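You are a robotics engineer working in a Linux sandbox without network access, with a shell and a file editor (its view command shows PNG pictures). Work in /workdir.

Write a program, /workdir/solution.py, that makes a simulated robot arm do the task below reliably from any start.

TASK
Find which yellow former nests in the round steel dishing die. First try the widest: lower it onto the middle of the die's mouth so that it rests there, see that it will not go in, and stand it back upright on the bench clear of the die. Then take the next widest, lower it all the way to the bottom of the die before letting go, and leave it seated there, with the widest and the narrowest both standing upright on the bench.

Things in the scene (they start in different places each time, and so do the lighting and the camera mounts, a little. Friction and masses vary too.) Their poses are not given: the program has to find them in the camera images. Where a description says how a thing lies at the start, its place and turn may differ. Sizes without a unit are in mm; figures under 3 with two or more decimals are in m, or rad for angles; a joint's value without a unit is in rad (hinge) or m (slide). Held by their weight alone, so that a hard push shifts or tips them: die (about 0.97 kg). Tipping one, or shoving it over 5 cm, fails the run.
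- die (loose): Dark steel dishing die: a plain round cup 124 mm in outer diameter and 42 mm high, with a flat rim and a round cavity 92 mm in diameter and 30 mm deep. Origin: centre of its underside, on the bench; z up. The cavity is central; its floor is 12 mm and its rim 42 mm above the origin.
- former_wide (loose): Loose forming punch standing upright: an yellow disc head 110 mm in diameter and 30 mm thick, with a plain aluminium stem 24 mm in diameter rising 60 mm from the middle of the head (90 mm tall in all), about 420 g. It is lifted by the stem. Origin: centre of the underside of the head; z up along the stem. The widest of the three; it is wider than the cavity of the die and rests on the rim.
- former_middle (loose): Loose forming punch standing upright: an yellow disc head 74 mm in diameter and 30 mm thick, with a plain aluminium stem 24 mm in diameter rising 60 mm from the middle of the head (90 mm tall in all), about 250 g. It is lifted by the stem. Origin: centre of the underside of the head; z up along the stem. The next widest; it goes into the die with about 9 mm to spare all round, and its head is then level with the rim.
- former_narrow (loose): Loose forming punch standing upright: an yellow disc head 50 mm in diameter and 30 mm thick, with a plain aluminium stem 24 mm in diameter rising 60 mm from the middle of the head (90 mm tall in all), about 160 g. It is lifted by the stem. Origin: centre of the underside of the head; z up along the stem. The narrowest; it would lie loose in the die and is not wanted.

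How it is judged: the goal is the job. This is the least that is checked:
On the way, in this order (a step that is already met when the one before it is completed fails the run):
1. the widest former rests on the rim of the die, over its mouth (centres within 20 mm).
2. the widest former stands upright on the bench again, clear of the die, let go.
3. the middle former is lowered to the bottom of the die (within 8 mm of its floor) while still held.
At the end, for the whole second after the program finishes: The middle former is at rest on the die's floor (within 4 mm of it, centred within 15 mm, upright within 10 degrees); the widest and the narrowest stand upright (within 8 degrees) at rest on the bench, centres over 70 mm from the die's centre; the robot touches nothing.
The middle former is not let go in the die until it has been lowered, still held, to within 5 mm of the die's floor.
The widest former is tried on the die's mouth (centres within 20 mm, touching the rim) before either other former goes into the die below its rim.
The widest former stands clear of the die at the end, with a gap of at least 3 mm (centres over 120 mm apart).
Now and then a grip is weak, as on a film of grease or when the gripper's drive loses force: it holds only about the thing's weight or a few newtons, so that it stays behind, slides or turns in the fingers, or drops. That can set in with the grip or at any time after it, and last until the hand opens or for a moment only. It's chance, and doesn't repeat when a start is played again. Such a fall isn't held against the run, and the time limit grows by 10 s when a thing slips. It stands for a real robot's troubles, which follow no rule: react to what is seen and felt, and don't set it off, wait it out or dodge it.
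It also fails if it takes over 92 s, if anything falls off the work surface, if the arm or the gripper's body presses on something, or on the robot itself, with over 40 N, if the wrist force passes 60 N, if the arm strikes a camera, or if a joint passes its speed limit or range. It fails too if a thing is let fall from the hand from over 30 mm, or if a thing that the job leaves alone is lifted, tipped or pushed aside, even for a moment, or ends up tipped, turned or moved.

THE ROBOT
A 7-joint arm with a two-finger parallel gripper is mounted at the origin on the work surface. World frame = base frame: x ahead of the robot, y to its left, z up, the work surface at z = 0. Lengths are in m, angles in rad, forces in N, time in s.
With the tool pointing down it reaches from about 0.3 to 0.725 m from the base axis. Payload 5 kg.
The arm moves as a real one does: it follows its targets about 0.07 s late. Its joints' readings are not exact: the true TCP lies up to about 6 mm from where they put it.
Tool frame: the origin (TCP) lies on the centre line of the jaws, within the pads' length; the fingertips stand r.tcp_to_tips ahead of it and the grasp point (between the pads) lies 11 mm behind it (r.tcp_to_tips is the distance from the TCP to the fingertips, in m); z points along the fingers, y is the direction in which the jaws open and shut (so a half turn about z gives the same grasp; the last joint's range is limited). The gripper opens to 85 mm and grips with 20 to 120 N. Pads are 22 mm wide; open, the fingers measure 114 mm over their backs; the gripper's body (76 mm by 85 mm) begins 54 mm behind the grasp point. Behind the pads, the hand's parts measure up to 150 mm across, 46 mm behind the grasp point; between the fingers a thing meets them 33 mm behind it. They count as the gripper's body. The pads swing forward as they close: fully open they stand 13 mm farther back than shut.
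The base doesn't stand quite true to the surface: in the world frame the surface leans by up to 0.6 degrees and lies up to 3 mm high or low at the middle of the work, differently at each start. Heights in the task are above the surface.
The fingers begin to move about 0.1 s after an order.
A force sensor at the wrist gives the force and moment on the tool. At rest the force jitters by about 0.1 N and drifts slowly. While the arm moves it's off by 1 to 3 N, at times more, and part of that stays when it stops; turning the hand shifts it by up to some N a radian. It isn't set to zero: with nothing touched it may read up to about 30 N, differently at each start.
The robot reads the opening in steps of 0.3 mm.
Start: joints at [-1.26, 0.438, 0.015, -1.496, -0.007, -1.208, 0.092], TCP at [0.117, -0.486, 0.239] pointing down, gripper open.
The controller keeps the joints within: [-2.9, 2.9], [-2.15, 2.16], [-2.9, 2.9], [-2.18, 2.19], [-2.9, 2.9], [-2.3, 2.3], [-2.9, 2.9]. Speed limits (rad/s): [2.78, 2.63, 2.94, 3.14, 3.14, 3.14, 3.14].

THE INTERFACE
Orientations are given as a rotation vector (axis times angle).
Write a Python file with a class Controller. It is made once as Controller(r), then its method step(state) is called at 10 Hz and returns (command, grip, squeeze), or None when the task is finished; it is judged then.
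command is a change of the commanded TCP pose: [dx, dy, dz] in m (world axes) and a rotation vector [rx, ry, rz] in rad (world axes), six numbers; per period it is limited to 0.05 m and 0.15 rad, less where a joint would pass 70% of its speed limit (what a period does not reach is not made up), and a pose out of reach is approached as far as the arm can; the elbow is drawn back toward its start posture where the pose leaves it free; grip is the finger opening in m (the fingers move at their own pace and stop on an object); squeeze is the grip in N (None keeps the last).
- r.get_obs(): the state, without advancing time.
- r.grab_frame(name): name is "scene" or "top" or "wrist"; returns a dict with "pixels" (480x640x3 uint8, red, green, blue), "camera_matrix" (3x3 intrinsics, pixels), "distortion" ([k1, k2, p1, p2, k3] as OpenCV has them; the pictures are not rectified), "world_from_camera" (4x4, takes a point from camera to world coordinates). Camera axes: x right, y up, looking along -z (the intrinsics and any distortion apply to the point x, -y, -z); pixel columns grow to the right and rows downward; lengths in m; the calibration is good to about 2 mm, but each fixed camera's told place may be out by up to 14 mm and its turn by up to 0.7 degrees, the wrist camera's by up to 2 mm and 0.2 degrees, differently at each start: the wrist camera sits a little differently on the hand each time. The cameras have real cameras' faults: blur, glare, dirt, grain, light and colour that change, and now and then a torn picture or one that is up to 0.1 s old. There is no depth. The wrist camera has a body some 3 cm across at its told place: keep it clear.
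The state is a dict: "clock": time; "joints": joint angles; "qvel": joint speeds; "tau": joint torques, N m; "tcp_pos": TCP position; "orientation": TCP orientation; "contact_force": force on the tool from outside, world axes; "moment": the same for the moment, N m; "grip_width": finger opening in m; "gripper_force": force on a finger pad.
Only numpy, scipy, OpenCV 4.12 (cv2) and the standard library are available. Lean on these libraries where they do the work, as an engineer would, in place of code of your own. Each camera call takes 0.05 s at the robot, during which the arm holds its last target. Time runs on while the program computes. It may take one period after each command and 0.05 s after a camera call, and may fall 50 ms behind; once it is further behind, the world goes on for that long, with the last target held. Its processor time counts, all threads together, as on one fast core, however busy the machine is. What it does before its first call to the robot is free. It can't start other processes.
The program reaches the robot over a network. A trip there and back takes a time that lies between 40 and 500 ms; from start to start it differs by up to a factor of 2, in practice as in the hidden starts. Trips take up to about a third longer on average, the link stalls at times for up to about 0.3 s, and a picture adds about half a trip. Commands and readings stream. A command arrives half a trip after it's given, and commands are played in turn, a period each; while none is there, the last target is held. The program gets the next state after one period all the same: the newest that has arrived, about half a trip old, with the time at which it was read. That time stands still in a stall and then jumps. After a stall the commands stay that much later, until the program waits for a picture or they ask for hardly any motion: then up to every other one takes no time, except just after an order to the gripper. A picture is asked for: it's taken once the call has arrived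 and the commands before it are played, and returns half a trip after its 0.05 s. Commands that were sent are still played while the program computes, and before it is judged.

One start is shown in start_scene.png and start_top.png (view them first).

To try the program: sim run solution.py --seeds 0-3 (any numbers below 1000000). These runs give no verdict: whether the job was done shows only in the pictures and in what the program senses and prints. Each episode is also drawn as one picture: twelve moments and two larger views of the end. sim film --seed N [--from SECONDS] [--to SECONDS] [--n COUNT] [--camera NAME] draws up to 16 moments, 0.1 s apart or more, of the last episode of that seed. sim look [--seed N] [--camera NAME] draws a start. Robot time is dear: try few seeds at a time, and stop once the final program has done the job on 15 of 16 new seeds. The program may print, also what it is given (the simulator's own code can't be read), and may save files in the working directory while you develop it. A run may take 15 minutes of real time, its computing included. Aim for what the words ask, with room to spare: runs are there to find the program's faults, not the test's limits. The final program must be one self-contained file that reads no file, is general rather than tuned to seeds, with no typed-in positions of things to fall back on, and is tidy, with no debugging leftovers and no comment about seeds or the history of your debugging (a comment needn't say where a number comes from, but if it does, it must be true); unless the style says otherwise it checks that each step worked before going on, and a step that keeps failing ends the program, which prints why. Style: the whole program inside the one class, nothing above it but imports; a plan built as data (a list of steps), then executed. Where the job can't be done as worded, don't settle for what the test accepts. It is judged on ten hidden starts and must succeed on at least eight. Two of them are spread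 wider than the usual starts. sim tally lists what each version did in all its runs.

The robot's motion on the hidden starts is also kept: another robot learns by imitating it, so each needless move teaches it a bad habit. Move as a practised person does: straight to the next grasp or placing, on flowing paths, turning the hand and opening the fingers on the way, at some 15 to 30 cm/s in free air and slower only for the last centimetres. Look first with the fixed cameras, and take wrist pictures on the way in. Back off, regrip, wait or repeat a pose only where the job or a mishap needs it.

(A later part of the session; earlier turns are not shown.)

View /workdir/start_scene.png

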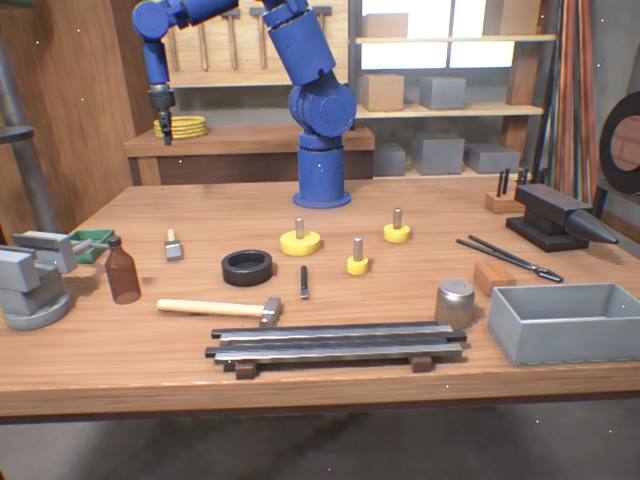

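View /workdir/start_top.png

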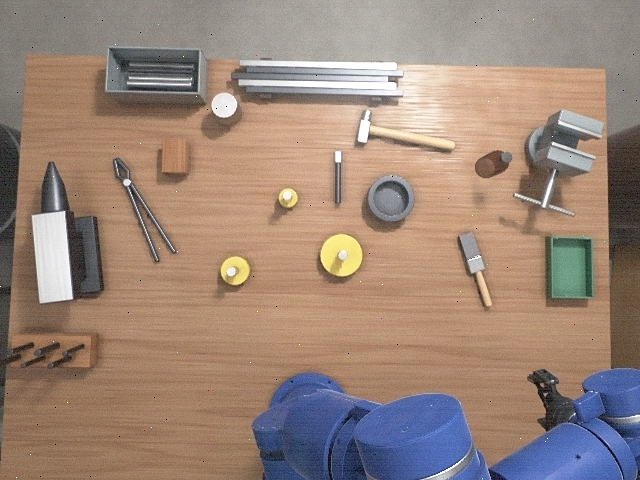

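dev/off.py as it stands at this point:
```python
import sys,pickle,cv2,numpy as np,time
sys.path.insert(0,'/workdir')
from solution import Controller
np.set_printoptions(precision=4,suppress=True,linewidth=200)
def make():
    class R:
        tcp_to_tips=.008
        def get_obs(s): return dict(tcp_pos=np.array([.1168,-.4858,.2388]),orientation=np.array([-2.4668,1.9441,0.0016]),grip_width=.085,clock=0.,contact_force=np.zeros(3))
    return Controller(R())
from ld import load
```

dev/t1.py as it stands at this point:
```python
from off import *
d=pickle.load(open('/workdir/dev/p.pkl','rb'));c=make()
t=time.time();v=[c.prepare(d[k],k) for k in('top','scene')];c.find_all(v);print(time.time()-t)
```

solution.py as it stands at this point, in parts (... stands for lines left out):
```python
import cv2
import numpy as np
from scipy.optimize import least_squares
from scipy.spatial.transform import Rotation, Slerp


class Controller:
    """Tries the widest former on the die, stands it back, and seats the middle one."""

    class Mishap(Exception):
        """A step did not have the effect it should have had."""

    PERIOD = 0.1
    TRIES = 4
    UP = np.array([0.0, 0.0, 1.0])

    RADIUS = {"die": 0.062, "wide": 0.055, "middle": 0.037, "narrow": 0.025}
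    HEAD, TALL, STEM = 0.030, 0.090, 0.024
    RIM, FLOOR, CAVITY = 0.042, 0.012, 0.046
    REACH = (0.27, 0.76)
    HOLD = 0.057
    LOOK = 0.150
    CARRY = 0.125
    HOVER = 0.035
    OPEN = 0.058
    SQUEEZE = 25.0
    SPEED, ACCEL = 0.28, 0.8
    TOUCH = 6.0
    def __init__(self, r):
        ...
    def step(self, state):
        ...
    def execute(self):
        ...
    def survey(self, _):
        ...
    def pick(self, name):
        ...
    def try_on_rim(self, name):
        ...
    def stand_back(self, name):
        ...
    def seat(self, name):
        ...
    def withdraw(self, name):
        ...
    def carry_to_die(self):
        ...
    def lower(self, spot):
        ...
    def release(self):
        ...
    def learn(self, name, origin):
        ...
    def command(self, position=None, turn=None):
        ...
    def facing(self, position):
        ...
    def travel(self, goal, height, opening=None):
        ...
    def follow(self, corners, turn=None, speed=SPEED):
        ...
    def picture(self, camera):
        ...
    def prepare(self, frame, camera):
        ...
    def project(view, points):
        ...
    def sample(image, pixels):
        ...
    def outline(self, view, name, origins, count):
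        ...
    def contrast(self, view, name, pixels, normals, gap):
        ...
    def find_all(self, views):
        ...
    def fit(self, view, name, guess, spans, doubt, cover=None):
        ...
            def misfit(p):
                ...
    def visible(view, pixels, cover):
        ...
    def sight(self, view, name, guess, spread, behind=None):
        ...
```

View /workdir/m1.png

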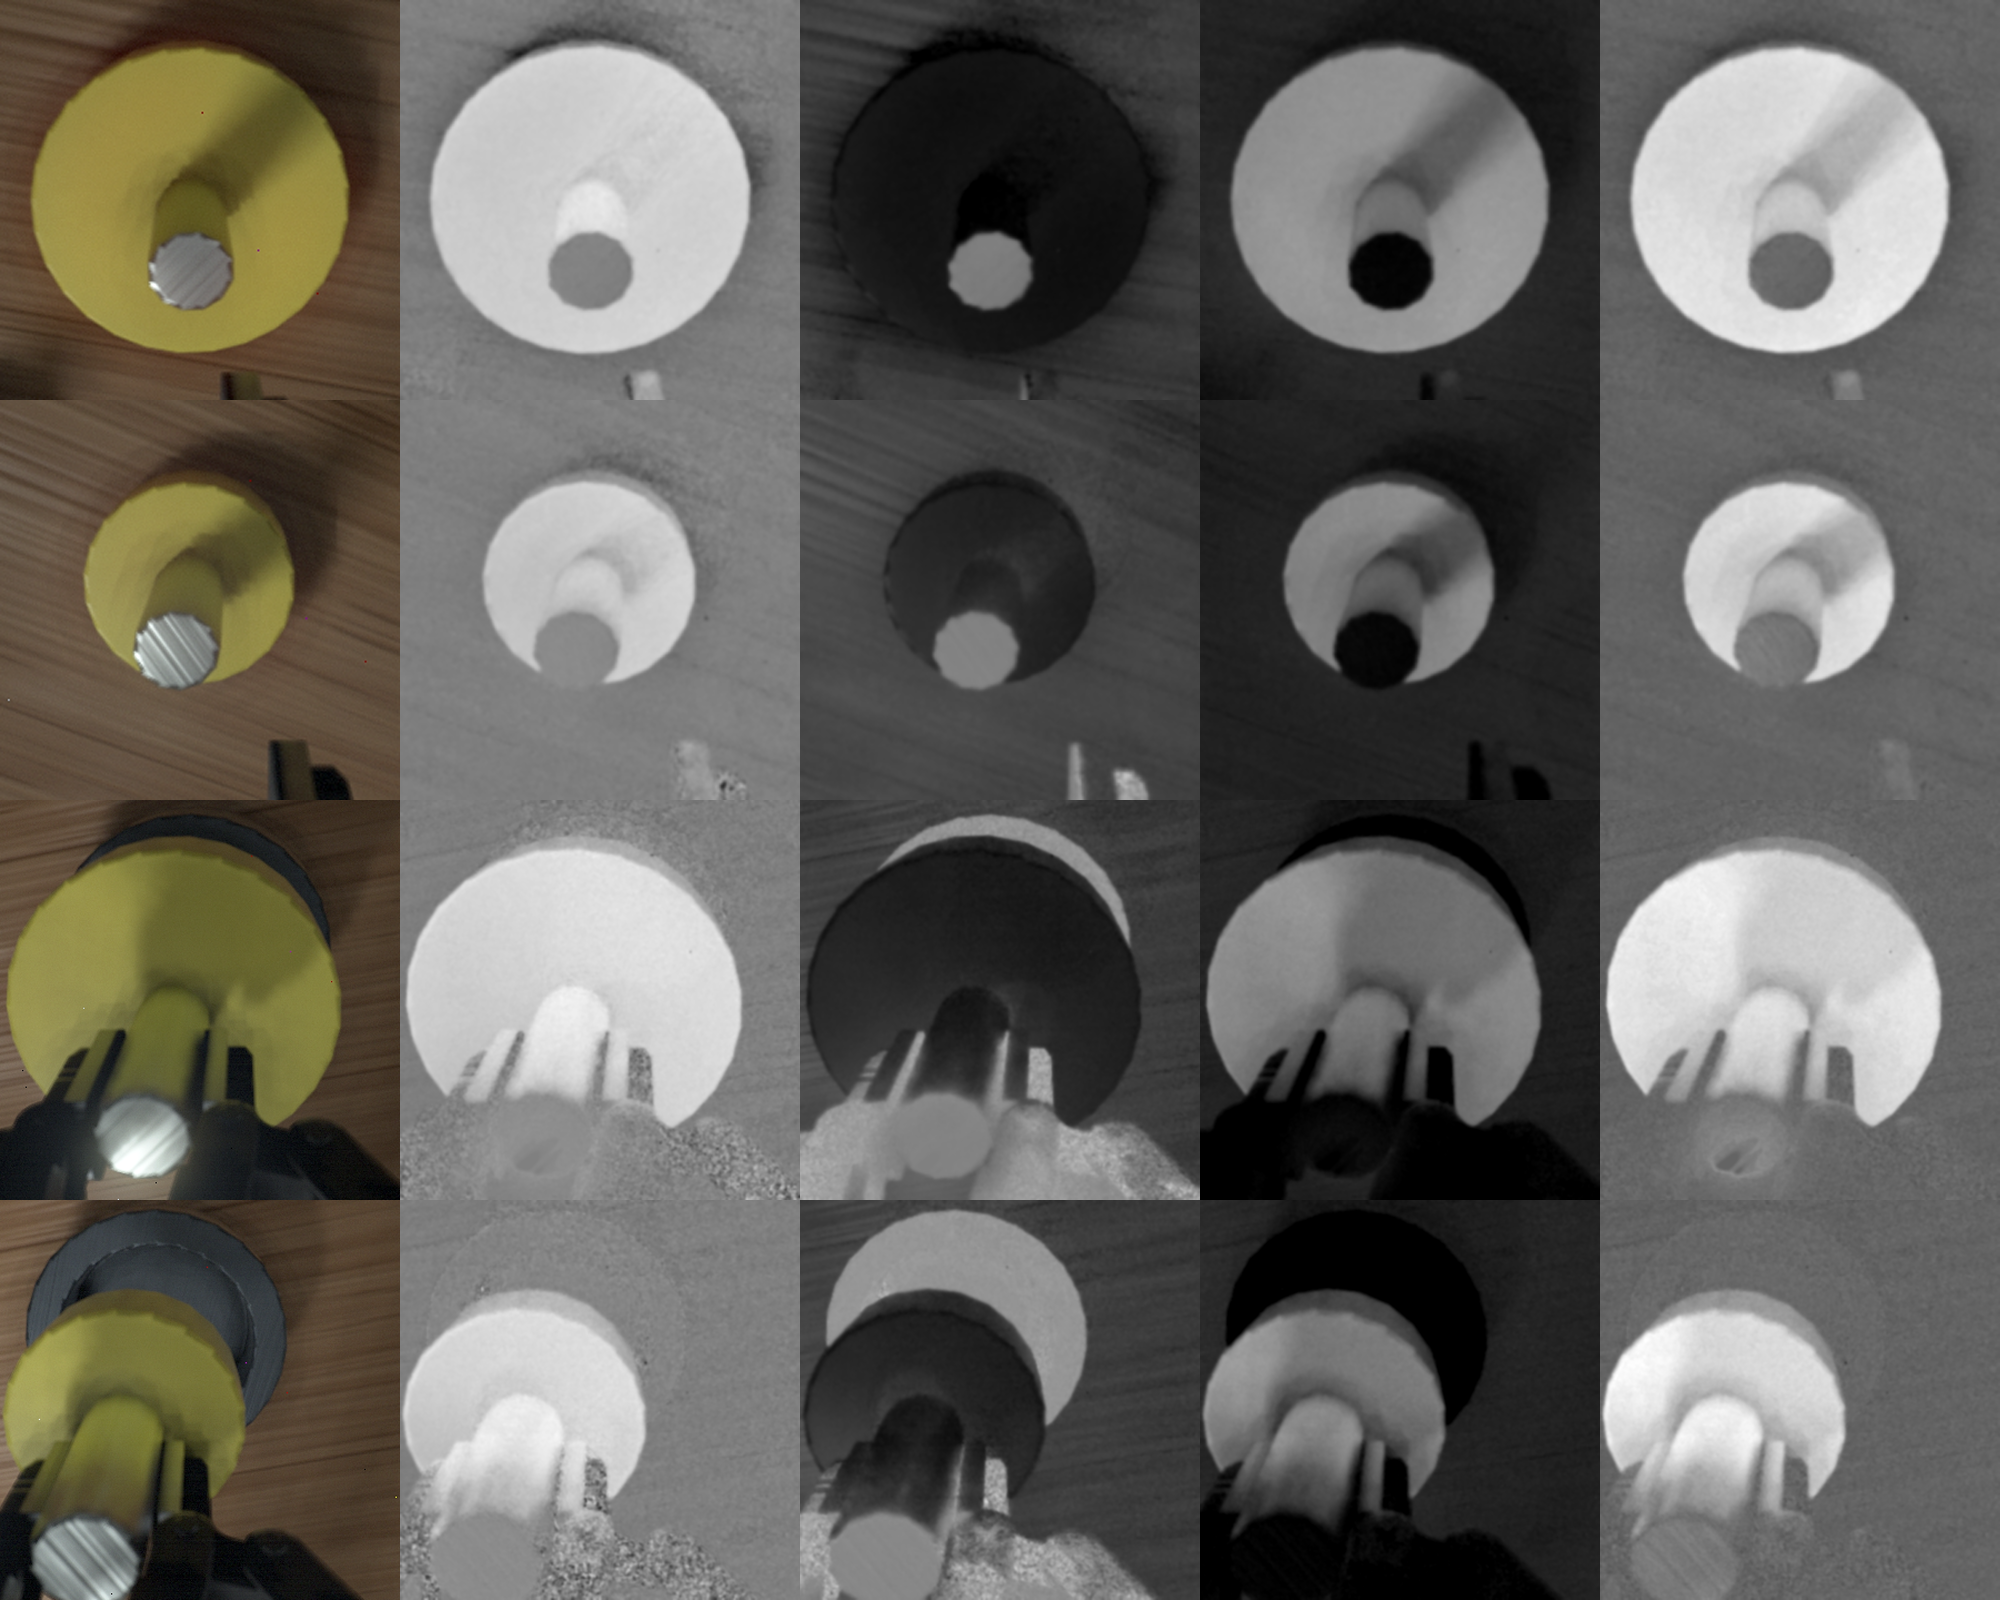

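```bash
cd /workdir; cat > solution.py <<'E'
import cv2
import numpy as np
from scipy.optimize import least_squares
from scipy.spatial.transform import Rotation, Slerp


class Controller:
    """Tries the widest former on the die, stands it back, and seats the middle one.

    The fixed cameras give rough places, a wrist picture before each grasp and each
    placing gives exact ones, and every placing ends on a felt touch. A thing's pose
    is its origin (the centre of its underside) and its axis. Steps and moves are
    generators that yield one command per period. Units are m, rad, N and s.
    """

    class Mishap(Exception):
        """A step did not have the effect it should have had."""

    PERIOD = 0.1
    TRIES = 5
    UP = np.array([0.0, 0.0, 1.0])

    # The things.
    RADIUS = {"die": 0.062, "wide": 0.055, "middle": 0.037, "narrow": 0.025}
    HEAD, TALL, STEM = 0.030, 0.090, 0.024
    RIM, FLOOR = 0.042, 0.012
    CLEAR = 0.128           # least distance of the widest former from the die's centre

    # Heights and grip.
    HOLD = 0.057            # TCP above a gripped former's origin
    PADS = 0.011            # grasp point behind the TCP
    LOOK = 0.150            # TCP above a former's origin for the picture before a grasp
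    CARRY = 0.125           # a carried former's underside above the bench
    HOVER = 0.045           # the same above the rim or the bench before a placing
    OPEN = 0.052
    SQUEEZE = 20.0          # light, so that the stem gives way if it is pushed hard

    # Motion.
    SPEED, APPROACH, ACCEL = 0.28, 0.18, 0.9
    KEEP_OUT = 0.38         # paths bend round the base at this radius
    CREEP = 0.0008          # descent per period while feeling for a touch
    LEAD = 0.0025           # how far that target may run ahead of the arm's reading
    PRESS = 0.0006          # target below the reading while resting on something
    TOUCH, KNOCK = 6.0, 12.0

    def __init__(self, r):
        cv2.setNumThreads(1)
        self.r = r
        self.plan = [
            (self.survey, ("die", "wide", "middle", "narrow")),
            (self.pick, "wide"),
            (self.try_on_rim, "wide"),
            (self.stand_back, "wide"),
            (self.pick, "middle"),
            (self.seat, "middle"),
        ]
        self.state = r.get_obs()
        self.target = np.array(self.state["tcp_pos"], float)
        self.turn = Rotation.from_rotvec(self.state["orientation"])
        self.opening = self.state["grip_width"]
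        self.twist = self.bearing(self.turn.apply([1, 0, 0])) - self.bearing(self.target)
        self.mount = None       # the hand's pose in the wrist camera's frame
        self.free_force = 0.0   # upward force read at the last picture, touching nothing
        self.place = {}         # origin of each thing
        self.seen_close = set()
        self.shift = np.zeros(3)  # from the top camera's places to the wrist camera's
        self.astray = {}        # formers that were lost, and how often they were missed since
        self.held = None
        self.in_hand = None     # the held former's origin and axis in the tool frame
        self.home = None
        self.commands = self.execute()

    def step(self, state):
        self.state = state
        return next(self.commands, None)

    def execute(self):
        """Runs the plan. A step that meets a mishap starts again from where things then are."""
        for action, subject in self.plan:
            for _ in range(self.TRIES):
                try:
                    yield from action(subject)
                    break
                except self.Mishap as mishap:
                    reason = mishap
                    print(f"{self.state['clock']:.1f} s, {action.__name__}: {reason}")
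            else:
                print(f"Giving up: {action.__name__} failed {self.TRIES} times; {reason}.")
                return
        print("Done: the middle former nests in the die.")

    # ------------------------------------------------------------------ steps

    def survey(self, names):
        hand = np.eye(4)
        hand[:3, :3], hand[:3, 3] = self.turn.as_matrix(), self.target
        self.mount = np.linalg.inv(self.r.grab_frame("wrist")["world_from_camera"]) @ hand
        self.place = self.find(names)
        missing = [name for name in ("die", "wide", "middle") if name not in self.place]
        if missing:
            yield self.command()
            raise self.Mishap(f"the fixed cameras do not show: {', '.join(missing)}")

    def pick(self, name):
        if self.held != name:
            origin, axis = yield from self.inspect(name)
            yield from self.grasp(name, origin, axis)

    def try_on_rim(self, name):
        yield from self.pick(name)
        die = yield from self.carry_to_die(inset=0.012)
        doubt = 0.002 + 0.012 * np.linalg.norm(die - self.home)
        rest = yield from self.lower(die + self.RIM * self.UP, doubt)
        if abs(rest[2] - die[2] - self.RIM) > 0.015:
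            raise self.Mishap(f"the {name} former did not stop at the height of the rim")
        for _ in range(4):
            yield self.command()
            self.check_hold()
        self.place["die"] = np.r_[die[:2], rest[2] - self.RIM]
        print(f"The {name} former rests on the rim and will not go in.")

    def stand_back(self, name):
        die = self.place["die"]
        if self.held != name:
            origin, axis = yield from self.inspect(name)
            on_bench = self.tilt(axis) < 0.06 and abs(origin[2] - self.home[2]) < 0.015
            if on_bench and np.linalg.norm((origin - die)[:2]) > self.CLEAR:
                return
            yield from self.grasp(name, origin, axis)
        away = (self.home - die) * [1, 1, 0]
        spot = self.home + away * max(0.0, self.CLEAR / np.linalg.norm(away) - 1)
        yield from self.carry(spot + self.HOVER * self.UP)
        self.measure_hold((yield from self.wrist_picture()))
        rest = yield from self.lower(spot, 0.003)
        if abs(rest[2] - spot[2]) > 0.010:
            raise self.Mishap(f"the {name} former did not come down to the bench")
        yield from self.release(rest)

    def seat(self, name):
        yield from self.pick(name)
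        die = yield from self.carry_to_die(inset=0.0)
        floor = die + self.FLOOR * self.UP
        rest = yield from self.lower(floor, 0.004)
        if abs(rest[2] - floor[2]) > 0.010:
            raise self.Mishap(f"the {name} former did not reach the floor of the die")
        yield from self.release(rest)
        yield from self.follow([self.target + (self.LOOK - self.HOLD) * self.UP])
        view = yield from self.wrist_picture()
        pose = self.sight(view, name, self.spread(rest, 0.012), lean=0.2)
        if pose and (self.tilt(pose[1]) > 0.15 or pose[0][2] - floor[2] > 0.015):
            self.astray[name] = 0
            raise self.Mishap(f"the {name} former does not sit flat in the die")

    # ----------------------------------------------------------------- skills

    def inspect(self, name):
        """Brings the open hand over a former and returns its pose."""
        self.opening = self.OPEN
        misses = self.astray.get(name)
        if misses:
            self.place.update(self.find([name]))
        spot = self.place[name]
        height = self.LOOK + (0.0 if misses is None else 0.05)
        yield from self.travel(spot + height * self.UP, spot[2] + height + 0.015)
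        view = yield from self.wrist_picture()
        if misses is None:
            pose = self.sight(view, name, self.spread(spot, 0.048))
        else:
            pose = self.sight(view, name, self.fallen_poses(name, spot), lean=0.3, depth=0.02)
        if not pose:
            self.astray[name] = 0 if misses is None else misses + 1
            raise self.Mishap(f"the {name} former is not to be seen with its stem up")
        self.astray.pop(name, None)
        self.learn(name, pose[0])
        if self.home is None:
            self.home = pose[0]
        return pose

    def grasp(self, name, origin, axis):
        """Comes down along the stem and closes on it."""
        above = origin + (self.TALL + 0.02) * axis
        if self.tilt(axis) < 0.08:
            axis, above = self.UP, origin + (self.TALL + 0.02) * self.UP
        else:
            turn = self.aligning(self.UP, axis) * self.turn
            yield from self.follow([above + 0.03 * axis], turn, self.APPROACH)
        if (yield from self.follow([above, origin + self.HOLD * axis], speed=self.APPROACH, feel=True)):
            raise self.Mishap(f"the fingers struck something on the way to the {name} former")
        self.opening = 0.0
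        for _ in range(15):
            yield self.command()
            on_stem = abs(self.state["grip_width"] - self.STEM) < 0.004
            if on_stem and self.state["gripper_force"] > self.SQUEEZE / 2:
                self.held = name
                self.in_hand = (self.HOLD * self.UP, -self.UP)
                return
        yield from self.release(origin, name)
        raise self.Mishap(f"no firm grip on the stem of the {name} former")

    def carry(self, origin):
        """Carries the held former over the other things until its origin is at the given point."""
        offset = self.facing(origin).apply(self.in_hand[0])
        yield from self.travel(origin - offset, self.CARRY - offset[2])

    def carry_to_die(self, inset):
        """Returns the die's origin, seen from above it. The inset lets the rim show past the head."""
        die = self.place["die"]
        outward = self.facing(die).apply([1, 0, 0])
        yield from self.carry(die + (self.RIM + self.HOVER) * self.UP - inset * outward)
        view = yield from self.wrist_picture()
        self.mask_head(view, *self.measure_hold(view))
        pose = self.sight(view, "die", self.spread(die, 0.036), depth=0.0002)
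        if not pose:
            self.place.update(self.find(["die"]))
            raise self.Mishap("the die is not to be seen under the hand")
        self.learn("die", pose[0])
        return pose[0]

    def lower(self, spot, doubt):
        """Lowers the held former, level, until it is borne; returns where its origin then is.

        The last stretch, as long as the doubt about the height, is felt out slowly: the arm is
        stiff and the readings are late, so the target never runs far ahead of them.
        """
        offset, axis = self.in_hand
        turn = self.facing(spot)
        if self.tilt(turn.apply(axis)) > 0.07:
            turn = self.aligning(turn.apply(axis), self.UP) * turn
        goal = spot - turn.apply(offset)
        over = np.r_[goal[:2], self.target[2] - 0.02]
        yield from self.follow([over, goal + doubt * self.UP], turn, self.APPROACH, feel=True)
        touches, clock = 0, None
        while touches < 2:
            self.check_hold()
            height, push = self.state["tcp_pos"][2], self.push()
            if self.state["clock"] == clock:
                level = self.target[2]
            elif push > self.TOUCH:
                touches += 2 if push > self.KNOCK else 1
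                level = height - self.PRESS
            else:
                touches = 0
                level = self.target[2] - np.clip(self.target[2] - height + self.LEAD, 0.0001, self.CREEP)
            if level < goal[2] - 0.025:
                raise self.Mishap(f"nothing was felt under the {self.held} former")
            clock = self.state["clock"]
            yield self.command(np.r_[self.target[:2], level])
        if abs(height - goal[2]) > doubt + 0.002:
            self.measure_hold(self.picture("wrist"))
        return np.r_[self.target[:2], height] + self.turn.apply(self.in_hand[0])

    def release(self, origin, name=None):
        """Opens the hand on a former that stands at the given origin."""
        self.place[name or self.held] = origin
        self.held, self.opening = None, self.OPEN
        for _ in range(20):
            yield self.command()
            if self.state["grip_width"] > self.STEM + 0.004:
                return
        raise self.Mishap("the fingers do not open")

    def check_hold(self):
        """The fingers run shut when the stem leaves them; the former is then below the hand."""
        if self.held and self.state["grip_width"] < self.STEM - 0.005:
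            name, self.held = self.held, None
            self.place[name] = np.r_[self.state["tcp_pos"][:2], self.place[name][2]]
            self.astray[name] = 0
            raise self.Mishap(f"the {name} former slipped out of the fingers")

    def push(self):
        return self.state["contact_force"][2] - self.free_force

    def learn(self, name, origin):
        """Notes a place seen from close by. The first one also corrects the fixed cameras' places."""
        if not self.seen_close:
            self.shift = origin - self.place[name]
            self.place = {other: spot + self.shift for other, spot in self.place.items()}
        self.seen_close.add(name)
        self.place[name] = origin

    # ----------------------------------------------------------------- motion

    @staticmethod
    def bearing(vector):
        return np.arctan2(vector[1], vector[0])

    @staticmethod
    def tilt(axis):
        return np.arccos(min(1.0, axis[2]))

    @staticmethod
    def aligning(source, goal):
        return Rotation.align_vectors([goal], [source])[0]

    def facing(self, position):
        """The hand pointing down and turned with the arm, which keeps the last joint mid-range."""
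        return Rotation.from_euler("xz", [np.pi, self.bearing(position) + self.twist])

    def command(self, position=None, turn=None):
        position = self.target if position is None else position
        turn = self.turn if turn is None else turn
        change = np.r_[position - self.target, (turn * self.turn.inv()).as_rotvec()]
        self.target, self.turn = position, turn
        return change, self.opening, self.SQUEEZE

    def travel(self, goal, height):
        """Moves to the goal in one arc: up to the given height, across and down."""
        start, across = self.target, (goal - self.target)[:2]
        if np.linalg.norm(across) < 0.03:
            height = goal[2]
        corners = [np.r_[start[:2], max(height, start[2])], np.r_[goal[:2], height], goal]
        share = -start[:2] @ across / max(across @ across, 1e-9)
        nearest = corners[0] + share * (corners[1] - corners[0])
        radius = np.linalg.norm(nearest[:2])
        if 0.2 < share < 0.8 and radius < self.KEEP_OUT - 0.03:
            corners.insert(1, np.r_[nearest[:2] * self.KEEP_OUT / radius, nearest[2]])
        yield from self.follow(corners, self.facing(goal))

    def follow(self, corners, turn=None, speed=SPEED, feel=False):
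        """Runs through rounded corners, turning the hand on the way. True if a knock cut it short."""
        turn = self.turn if turn is None else turn
        path = self.timed_path([self.target, *corners], speed, (turn * self.turn.inv()).magnitude())
        turns = Slerp([0, 1], Rotation.concatenate([self.turn, turn]))
        for share, position in zip(np.linspace(0, 1, len(path) + 1)[1:], path):
            stride = position - self.target
            try:
                self.check_hold()
            except self.Mishap:
                for part in (0.6, 0.25):
                    yield self.command(self.target + part * stride * [1, 1, stride[2] > 0])
                raise
            if feel and self.push() > self.KNOCK:
                yield self.command(np.array(self.state["tcp_pos"]))
                return True
            yield self.command(position, turns(share * share * (3 - 2 * share)))
        return False

    def timed_path(self, corners, speed, angle):
        """One point per period along the rounded polyline, within the speed and acceleration limits."""
        points = corners[:1]
        for corner in corners[1:]:
            if np.linalg.norm(corner - points[-1]) > 1e-3:
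                points.append(corner)
        if len(points) == 1:
            return [corners[-1]] * int(1 + angle / 0.05)
        curve = points[:1]
        t = np.linspace(0, 1, 25)[:, None]
        for before, corner, after in zip(points, points[1:], points[2:]):
            enter, leave = (
                corner + (end - corner) * min(0.9 if outer else 0.5, 0.07 / np.linalg.norm(end - corner))
                for end, outer in ((before, before is points[0]), (after, after is points[-1])))
            curve.extend((1 - t) ** 2 * enter + 2 * t * (1 - t) * corner + t ** 2 * leave)
        curve = np.array(curve + points[-1:])
        along = np.r_[0, np.cumsum(np.linalg.norm(np.diff(curve, axis=0), axis=1))]

        def at(distances):
            return np.column_stack([np.interp(distances, along, values) for values in curve.T])

        s = np.linspace(0, along[-1], 150)
        bend = np.linalg.norm(at(s - 0.005) - 2 * at(s) + at(s + 0.005), axis=1) / 0.005 ** 2
        bend[(s < 0.005) | (s > s[-1] - 0.005)] = 0
        limit = np.minimum(speed ** 2, 1.3 * self.ACCEL / (bend + 1e-6))
        limit[[0, -1]] = 0
        pace = np.sqrt((limit + 2 * self.ACCEL * np.abs(s[:, None] - s)).min(axis=1))
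        times = np.r_[0, np.cumsum(2 * np.diff(s) / (pace[1:] + pace[:-1]))]
        count = int(np.ceil(max(times[-1] / self.PERIOD, angle / 0.07)))
        strides = np.diff(np.interp(np.linspace(0, times[-1], count + 1), times, s))
        return at(np.cumsum(np.convolve(strides, [0.2, 0.6, 0.2])))

    # ----------------------------------------------------------------- vision

    def wrist_picture(self):
        """Takes a wrist picture at the end of a move and notes the force with nothing touched."""
        yield self.command()
        view = self.picture("wrist")
        if np.linalg.norm(self.state["tcp_pos"] - self.target) > 0.010:
            for _ in range(4):
                yield self.command()
            view = self.picture("wrist")
            self.target = np.array(self.state["tcp_pos"])
        self.check_hold()
        self.free_force = self.state["contact_force"][2]
        return view

    def picture(self, camera):
        """A rectified picture as two colour features: yellow against wood, and steel against both."""
        frame = self.r.grab_frame(camera)
        self.state = self.r.get_obs()
        matrix, pose = np.array(frame["camera_matrix"]), np.array(frame["world_from_camera"])
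        pixels = cv2.medianBlur(np.ascontiguousarray(frame["pixels"]), 3)
        if np.any(frame["distortion"]):
            pixels = cv2.undistort(pixels, matrix, np.array(frame["distortion"]))
        red, green, blue = cv2.split(cv2.GaussianBlur(pixels.astype(np.float32), (0, 0), 1.0))
        return {
            "camera": camera,
            "pose": pose,
            "projection": matrix @ np.diag([1, -1, -1]) @ np.linalg.inv(pose)[:3],
            "yellow": (2 * green - red - blue) / (red + green + blue + 60),
            "steel": 0.6 * (blue - red) / (blue + red + 40),
            "usable": np.pad(np.ones(np.subtract(red.shape, 8), np.float32), 4),
        }

    @staticmethod
    def project(view, points):
        matrix = view["projection"].astype(points.dtype)
        image = (points.reshape(-1, 3) @ matrix[:, :3].T + matrix[:, 3]).reshape(points.shape)
        return image[..., :2] / image[..., 2:]

    @staticmethod
    def sample(image, pixels):
        return cv2.remap(image, pixels.astype(np.float32), None, cv2.INTER_LINEAR)

    @staticmethod
    def circles(origins, axes, radius, height, count):
        """Points (poses x count x 3) round each axis, at a height above each origin."""
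        first = axes[:, ::-1] * [1, 0, -1]
        first = first / np.linalg.norm(first, axis=1, keepdims=True)
        angles = np.linspace(0, 2 * np.pi, count, endpoint=False)
        weights = np.column_stack([radius * np.cos(angles), radius * np.sin(angles), np.ones(count)])
        return weights @ np.stack([first, np.cross(axes, first), origins + height * axes], axis=1)

    def trace(self, view, points):
        """The pixels of circles, and their outward normals."""
        pixels = self.project(view, points.astype(np.float32))
        tangent = np.roll(pixels, -1, axis=1) - np.roll(pixels, 1, axis=1)
        length = np.hypot(tangent[..., :1], tangent[..., 1:]) + 1e-6
        return pixels, tangent[..., ::-1] * np.float32([-1, 1]) / length

    def rings(self, name):
        """A thing's top faces as (radius, height, feature), the largest first."""
        if name == "die":
            return [(self.RADIUS[name], self.RIM, "steel")]
        return [(self.RADIUS[name], self.HEAD, "yellow"), (self.STEM / 2, self.TALL, "steel")]

    def agreement(self, view, feature, points):
        """For each circle, how well the feature falls off outward all round it: 1 at best."""
        key = feature + " slope"
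        if key not in view:
            blur, faint = (2.0, 0.004) if view["camera"] == "wrist" else (0.8, 0.002)
            smooth = cv2.GaussianBlur(view[feature], (0, 0), blur)
            dx, dy = (cv2.Sobel(smooth, -1, *order, scale=-1 / 8) for order in ((1, 0), (0, 1)))
            weight = view["usable"] / (cv2.magnitude(dx, dy) + faint)
            view[key] = cv2.merge([dx * weight, dy * weight])
        pixels, normals = self.trace(view, points)
        return np.einsum("nki,nki->n", self.sample(view[key], pixels), normals) / points.shape[1]

    def find(self, names):
        """Places of the named things by the fixed cameras. Things they do not show are left out."""
        top, scene = self.picture("top"), self.picture("scene")
        x, y = np.meshgrid(np.arange(0.15, 0.78, 0.005), np.arange(-0.6, 0.6, 0.005))
        in_reach = (np.hypot(x, y) > 0.26) & (np.hypot(x, y) < 0.78)
        origins = np.column_stack([x[in_reach], y[in_reach], np.zeros(in_reach.sum())])
        axes = np.tile(self.UP, (len(origins), 1))
        scores = {}
        for name in names:
            radius, height, feature = self.rings(name)[0]
            points = self.circles(origins, axes, radius, height, 18).astype(np.float32)
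            above, aslant = np.zeros((2, *x.shape), np.float32)
            above[in_reach] = self.agreement(top, feature, points)
            points[:, points[0, :, 0] > origins[0, 0], 2] = 0  # the scene camera sees the near wall
            aslant[in_reach] = self.agreement(scene, feature, points)
            # The two cameras' places may differ by some cm, most along the scene camera's sight.
            near = cv2.dilate(aslant, np.ones((15, 25), np.uint8))
            scores[name] = above + 0.8 * near + 0.2 * aslant
        taken = {name: spot - self.shift for name, spot in self.place.items()
                 if name not in names and name != self.held}
        found = {}
        while scores:
            for name, score in scores.items():
                for other, spot in taken.items():
                    score[np.hypot(x - spot[0], y - spot[1]) < self.RADIUS[name] + self.RADIUS[other] - 0.015] = 0
            name = max(scores, key=lambda n: scores[n].max())
            score = scores.pop(name)
            if score.max() > 0.6:
                best = np.unravel_index(score.argmax(), score.shape)
                taken[name] = np.array([x[best], y[best], 0.0])
                found[name] = taken[name] + self.shift
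        return found

    def spread(self, origin, reach, pitch=0.003):
        """Upright poses on a level grid round an origin."""
        steps = np.arange(-reach, reach + 1e-6, pitch)
        x, y = (values.ravel() for values in np.meshgrid(steps, steps))
        return origin + np.column_stack([x, y, 0 * x]), np.tile(self.UP, (x.size, 1))

    def fallen_poses(self, name, spot):
        """Poses of a dropped former near a spot: upright on the bench or the die, or leaning."""
        die, bench = self.place["die"], self.shift[2]
        grid = self.spread(np.r_[spot[:2], bench], 0.10, 0.004)[0]
        at_die = grid[np.linalg.norm((grid - die)[:, :2], axis=1) < self.RADIUS["die"]]
        sets = [(grid, self.UP), (at_die + self.FLOOR * self.UP, self.UP), (at_die + self.RIM * self.UP, self.UP)]
        coarse = self.spread(np.r_[spot[:2], bench], 0.09, 0.006)[0]
        for tilt in (0.25, 0.5, 0.75):
            for side in np.linspace(0, 2 * np.pi, 12, endpoint=False):
                axis = Rotation.from_euler("yz", [tilt, side]).apply(self.UP)
                sets.append((coarse + (0.004 + self.RADIUS[name] * np.sin(tilt)) * self.UP, axis))
        return (np.vstack([origins for origins, _ in sets]),
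                np.vstack([np.tile(axis, (len(origins), 1)) for origins, axis in sets]))

    def measure_hold(self, view):
        """Sees whether the held former has slid or swung in the fingers; returns its pose."""
        hand = view["pose"] @ self.mount
        turn, tcp = hand[:3, :3], hand[:3, 3]
        slide, swing = (values.reshape(-1, 1) for values in np.meshgrid(
            np.arange(-0.012, 0.043, 0.002), np.arange(-0.36, 0.37, 0.04)))
        axes = np.hstack([np.sin(swing), 0 * swing, -np.cos(swing)])
        origins = -self.PADS * self.UP - (self.HOLD + self.PADS + slide) * axes
        pose = self.sight(view, self.held, (origins @ turn.T + tcp, axes @ turn.T), lean=0.1, depth=0.02)
        if pose:
            self.in_hand = (turn.T @ (pose[0] - tcp), turn.T @ pose[1])
        return tcp + turn @ self.in_hand[0], turn @ self.in_hand[1]

    def mask_head(self, view, origin, axis):
        """Marks what the held former's head hides, and the hand behind it, as not to be used."""
        radius = self.RADIUS[self.held] + 0.002
        edges = [self.circles(origin[None], axis[None], radius, height, 32)[0] for height in (0, self.HEAD)]
        pixels = self.project(view, np.vstack(edges)).astype(np.int32)
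        cv2.fillConvexPoly(view["usable"], cv2.convexHull(pixels), 0)
        view["usable"][int(pixels[32:, 1].mean()) + 50:] = 0
        view.pop("steel slope", None)

    def sight(self, view, name, candidates, lean=0.002, depth=0.004):
        """A thing's pose in a wrist picture: the best candidate, fitted to the edges. None if unsure.

        lean and depth say how far the axis and the height may be from the candidate's.
        """
        origins, axes = candidates
        rings = self.rings(name)
        scores = np.zeros(len(origins))
        for first in range(0, len(origins), 20000):
            part = slice(first, first + 20000)
            for (radius, height, feature), count, weight in zip(rings, (36, 12), (1.0, 0.4)):
                points = self.circles(origins[part], axes[part], radius, height, count)
                scores[part] += weight * self.agreement(view, feature, points)
        best = scores.argmax()
        origin, axis, quality = self.fit(view, rings, origins[best], axes[best], lean, depth)
        return (origin, axis) if quality > 0.4 else None

    def fit(self, view, rings, origin, axis, lean, depth):
        """Fits the rings to the nearest edges. Also returns the share of the largest that lies on one."""
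        start = guess = np.r_[origin, axis[:2] / axis[2]]
        counts = (72, 24)

        def pose(values):
            direction = np.r_[values[3:], 1.0]
            return values[None, :3], direction[None] / np.linalg.norm(direction)

        def model(values):
            return [self.circles(*pose(values), radius, height, count)
                    for (radius, height, _), count in zip(rings, counts)]

        def misfit(values):
            return ((self.project(view, np.hstack(model(values))[0]) - edges) * across).sum(axis=1)

        def residuals(values):
            priors = (values[2:] - start[2:]) / [depth, lean, lean]
            return np.r_[0.6 * np.arcsinh(misfit(values)[sharp] / 0.7), priors]

        for span in (10, 5, 3):
            offsets = np.arange(-span, span + 0.1, 0.25)
            found = []
            for points, (_, _, feature) in zip(model(guess), rings):
                pixels, normals = (values[0] for values in self.trace(view, points))
                inner, outer = (self.sample(view[feature], pixels[:, None] + (offsets[:, None] + gap) * normals[:, None])
                                for gap in (-1.5, 1.5))
                fall = inner - outer
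                peak = fall.argmax(axis=1)
                shown = self.sample(view["usable"], pixels[None])[0] > 0.9
                clear = shown & (fall.max(axis=1) > 0.015) & (peak > 0) & (peak < len(offsets) - 1)
                found.append((pixels + offsets[peak, None] * normals, normals, shown, clear))
            edges, across, shown, sharp = (np.concatenate(values) for values in zip(*found))
            if sharp.sum() < 10:
                return origin, axis, 0.0
            guess = least_squares(residuals, guess, method="lm", x_scale=[0.001] * 3 + [0.02] * 2,
                                  xtol=1e-4, ftol=1e-3, max_nfev=40).x
        on_edge = sharp & (np.abs(misfit(guess)) < 1.5)
        origins, axes = pose(guess)
        return origins[0], axes[0], on_edge[:counts[0]].sum() / max(shown[:counts[0]].sum(), 24)
E
cat >> dev/off.py <<'E'
class Fake:
    def __init__(s): s.frames={}; s.st=None
    def grab_frame(s,n): return s.frames[n]
    def get_obs(s): return s.st
def setup():
    c=make(); st=c.state; c.r=Fake(); c.r.st=st; return c
E
cat > dev/t1.py <<'E'
from off import *
import re,inspect,solution
src=open('/workdir/solution.py').read().replace("            if score.max() > 0.6:","            b=np.unravel_index(score.argmax(),score.shape);self.dbg[name]=(round(float(score.max()),2),round(float(score[np.hypot(x-x[b],y-y[b])>.07].max()),2))\n            if score.max() > 0.6:")
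ns={};exec(src,ns);import off;off.Controller=ns['Controller']
N=("die","wide","middle","narrow")
for n in sys.argv[1:]:
    c=setup();c.dbg={};c.r.frames={k:f for k,f,_,_ in load(n)['frames'][:3] }
    t=time.time();p=c.find(N);print(n,round(time.time()-t,2),{k:(v[:2]*1e3).round().tolist() for k,v in p.items()},c.dbg)
if len(sys.argv)==1:
  d=pickle.load(open('p.pkl','rb'));I=[]
  for s in range(1,49):
    c=setup();c.dbg={};im=cv2.imread(f'top/{s}.png');c.r.frames={'top':dict(d['top'],pixels=im[...,::-1]),'scene':dict(d['scene'],pixels=im*0)}
    p=c.find(N);print(s,c.dbg);v=c.picture('top')
    for k,col in zip(N,((0,0,255),(255,0,0),(0,160,0),(255,0,255))):
        if k in p: cv2.polylines(im,[c.project(v,c.circles(p[k][None],c.UP[None],c.RADIUS[k]+.008,.03,30))[0].astype('i4')],True,col,2)
    I.append(im[90:320,130:490])
  cv2.imwrite('../m1.png',np.vstack([np.hstack(I[k:k+6]) for k in range(0,48,6)]))
E
cd dev; python3 t1.py 0 1 2; python3 t1.py
```

View /workdir/m1.png

```text
0 0.18 {'die': [555.0, -85.0], 'middle': [385.0, 180.0], 'narrow': [680.0, 5.0], 'wide': [525.0, 105.0]} {'die': (1.61, 0.85), 'middle': (1.49, 1.12), 'narrow': (1.48, 1.24), 'wide': (1.44, 0.65)}
1 0.16 {'narrow': [575.0, 65.0], 'wide': [410.0, 125.0], 'middle': [410.0, -15.0], 'die': [355.0, -380.0]} {'narrow': (1.64, 1.25), 'wide': (1.6, 0.84), 'middle': (0.96, 0.82), 'die': (0.81, 0.79)}
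2 0.16 {'die': [610.0, -105.0], 'middle': [530.0, 30.0], 'narrow': [490.0, 230.0], 'wide': [435.0, 270.0]} {'die': (1.68, 0.74), 'middle': (1.63, 1.29), 'narrow': (1.3, 1.24), 'wide': (0.87, 0.74)}
1 {'die': (0.92, 0.41), 'wide': (0.91, 0.35), 'middle': (0.88, 0.66), 'narrow': (0.82, 0.38)}
2 {'wide': (0.92, 0.46), 'die': (0.91, 0.46), 'middle': (0.88, 0.6), 'narrow': (0.88, 0.59)}
3 {'wide': (0.93, 0.42), 'die': (0.91, 0.42), 'middle': (0.91, 0.57), 'narrow': (0.9, 0.51)}
4 {'wide': (0.92, 0.53), 'die': (0.91, 0.43), 'middle': (0.9, 0.52), 'narrow': (0.84, 0.41)}
5 {'middle': (0.91, 0.59), 'die': (0.91, 0.41), 'wide': (0.91, 0.26), 'narrow': (0.75, 0.43)}
6 {'die': (0.92, 0.43), 'wide': (0.91, 0.51), 'narrow': (0.89, 0.69), 'middle': (0.89, 0.46)}
7 {'middle': (0.92, 0.66), 'wide': (0.92, 0.5), 'die': (0.92, 0.4), 'narrow': (0.9, 0.61)}
8 {'die': (0.92, 0.44), 'middle': (0.91, 0.65), 'wide': (0.91, 0.32), 'narrow': (0.9, 0.48)}
9 {'die': (0.9, 0.44), 'middle': (0.87, 0.53), 'wide': (0.85, 0.41), 'narrow': (0.64, 0.52)}
10 {'die': (0.92, 0.39), 'wide': (0.92, 0.44), 'narrow': (0.91, 0.8), 'middle': (0.88, 0.51)}
11 {'wide': (0.85, 0.31), 'narrow': (0.54, 0.38), 'middle': (0.52, 0.35), 'die': (0.47, 0.39)}
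12 {'wide': (0.92, 0.46), 'die': (0.92, 0.38), 'middle': (0.89, 0.63), 'narrow': (0.82, 0.48)}
13 {'die': (0.91, 0.54), 'wide': (0.9, 0.54), 'middle': (0.89, 0.49), 'narrow': (0.74, 0.49)}
14 {'wide': (0.92, 0.4), 'middle': (0.92, 0.56), 'narrow': (0.87, 0.5), 'die': (0.87, 0.35)}
15 {'middle': (0.92, 0.64), 'wide': (0.92, 0.36), 'die': (0.91, 0.33), 'narrow': (0.78, 0.38)}
16 {'middle': (0.92, 0.61), 'wide': (0.92, 0.39), 'die': (0.9, 0.43), 'narrow': (0.83, 0.53)}
17 {'middle': (0.92, 0.62), 'die': (0.92, 0.47), 'narrow': (0.9, 0.53), 'wide': (0.88, 0.28)}
18 {'die': (0.91, 0.44), 'middle': (0.9, 0.56), 'narrow': (0.65, 0.61), 'wide': (0.35, 0.33)}
19 {'wide': (0.91, 0.43), 'die': (0.9, 0.45), 'middle': (0.88, 0.55), 'narrow': (0.84, 0.46)}
20 {'middle': (0.91, 0.58), 'wide': (0.91, 0.37), 'die': (0.9, 0.43), 'narrow': (0.88, 0.49)}
21 {'wide': (0.91, 0.33), 'die': (0.91, 0.38), 'middle': (0.89, 0.57), 'narrow': (0.89, 0.51)}
22 {'die': (0.93, 0.52), 'middle': (0.92, 0.66), 'wide': (0.9, 0.32), 'narrow': (0.87, 0.5)}
23 {'wide': (0.93, 0.31), 'middle': (0.92, 0.54), 'die': (0.91, 0.46), 'narrow': (0.87, 0.47)}
24 {'wide': (0.91, 0.41), 'die': (0.91, 0.41), 'middle': (0.9, 0.56), 'narrow': (0.79, 0.35)}
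25 {'wide': (0.91, 0.44), 'middle': (0.9, 0.47), 'die': (0.9, 0.44), 'narrow': (0.88, 0.48)}
26 {'die': (0.92, 0.44), 'middle': (0.91, 0.69), 'wide': (0.9, 0.3), 'narrow': (0.86, 0.43)}
27 {'wide': (0.92, 0.42), 'die': (0.92, 0.44), 'middle': (0.9, 0.66), 'narrow': (0.89, 0.6)}
28 {'die': (0.89, 0.42), 'middle': (0.86, 0.55), 'wide': (0.85, 0.24), 'narrow': (0.83, 0.42)}
29 {'middle': (0.92, 0.64), 'die': (0.92, 0.42), 'wide': (0.91, 0.26), 'narrow': (0.88, 0.57)}
30 {'die': (0.92, 0.49), 'middle': (0.92, 0.66), 'wide': (0.92, 0.33), 'narrow': (0.82, 0.42)}
31 {'die': (0.88, 0.43), 'wide': (0.88, 0.45), 'middle': (0.85, 0.59), 'narrow': (0.85, 0.57)}
32 {'wide': (0.92, 0.31), 'middle': (0.91, 0.64), 'die': (0.89, 0.41), 'narrow': (0.86, 0.43)}
33 {'die': (0.93, 0.45), 'middle': (0.91, 0.63), 'wide': (0.9, 0.29), 'narrow': (0.89, 0.3)}
34 {'wide': (0.93, 0.4), 'middle': (0.93, 0.62), 'die': (0.89, 0.4), 'narrow': (0.88, 0.47)}
35 {'wide': (0.92, 0.42), 'middle': (0.91, 0.69), 'die': (0.91, 0.37), 'narrow': (0.86, 0.46)}
36 {'middle': (0.92, 0.62), 'wide': (0.92, 0.42), 'die': (0.9, 0.34), 'narrow': (0.89, 0.47)}
37 {'wide': (0.92, 0.41), 'middle': (0.91, 0.45), 'die': (0.91, 0.38), 'narrow': (0.84, 0.51)}
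38 {'wide': (0.92, 0.42), 'middle': (0.92, 0.58), 'die': (0.91, 0.39), 'narrow': (0.87, 0.5)}
39 {'wide': (0.9, 0.39), 'middle': (0.9, 0.55), 'die': (0.85, 0.39), 'narrow': (0.83, 0.64)}
40 {'middle': (0.92, 0.65), 'wide': (0.92, 0.44), 'die': (0.91, 0.45), 'narrow': (0.8, 0.48)}
41 {'wide': (0.86, 0.35), 'die': (0.86, 0.39), 'middle': (0.86, 0.37), 'narrow': (0.78, 0.47)}
42 {'wide': (0.92, 0.38), 'die': (0.9, 0.36), 'middle': (0.9, 0.59), 'narrow': (0.73, 0.5)}
43 {'die': (0.92, 0.38), 'wide': (0.91, 0.43), 'middle': (0.9, 0.63), 'narrow': (0.85, 0.51)}
44 {'middle': (0.91, 0.58), 'wide': (0.91, 0.57), 'die': (0.9, 0.47), 'narrow': (0.9, 0.58)}
45 {'die': (0.93, 0.45), 'middle': (0.87, 0.51), 'narrow': (0.79, 0.72), 'wide': (0.77, 0.42)}
46 {'wide': (0.92, 0.47), 'middle': (0.91, 0.57), 'die': (0.91, 0.39), 'narrow': (0.85, 0.44)}
47 {'die': (0.91, 0.39), 'wide': (0.89, 0.34), 'middle': (0.86, 0.49), 'narrow': (0.73, 0.55)}
48 {'wide': (0.93, 0.51), 'middle': (0.92, 0.48), 'die': (0.91, 0.41), 'narrow': (0.84, 0.51)}
```

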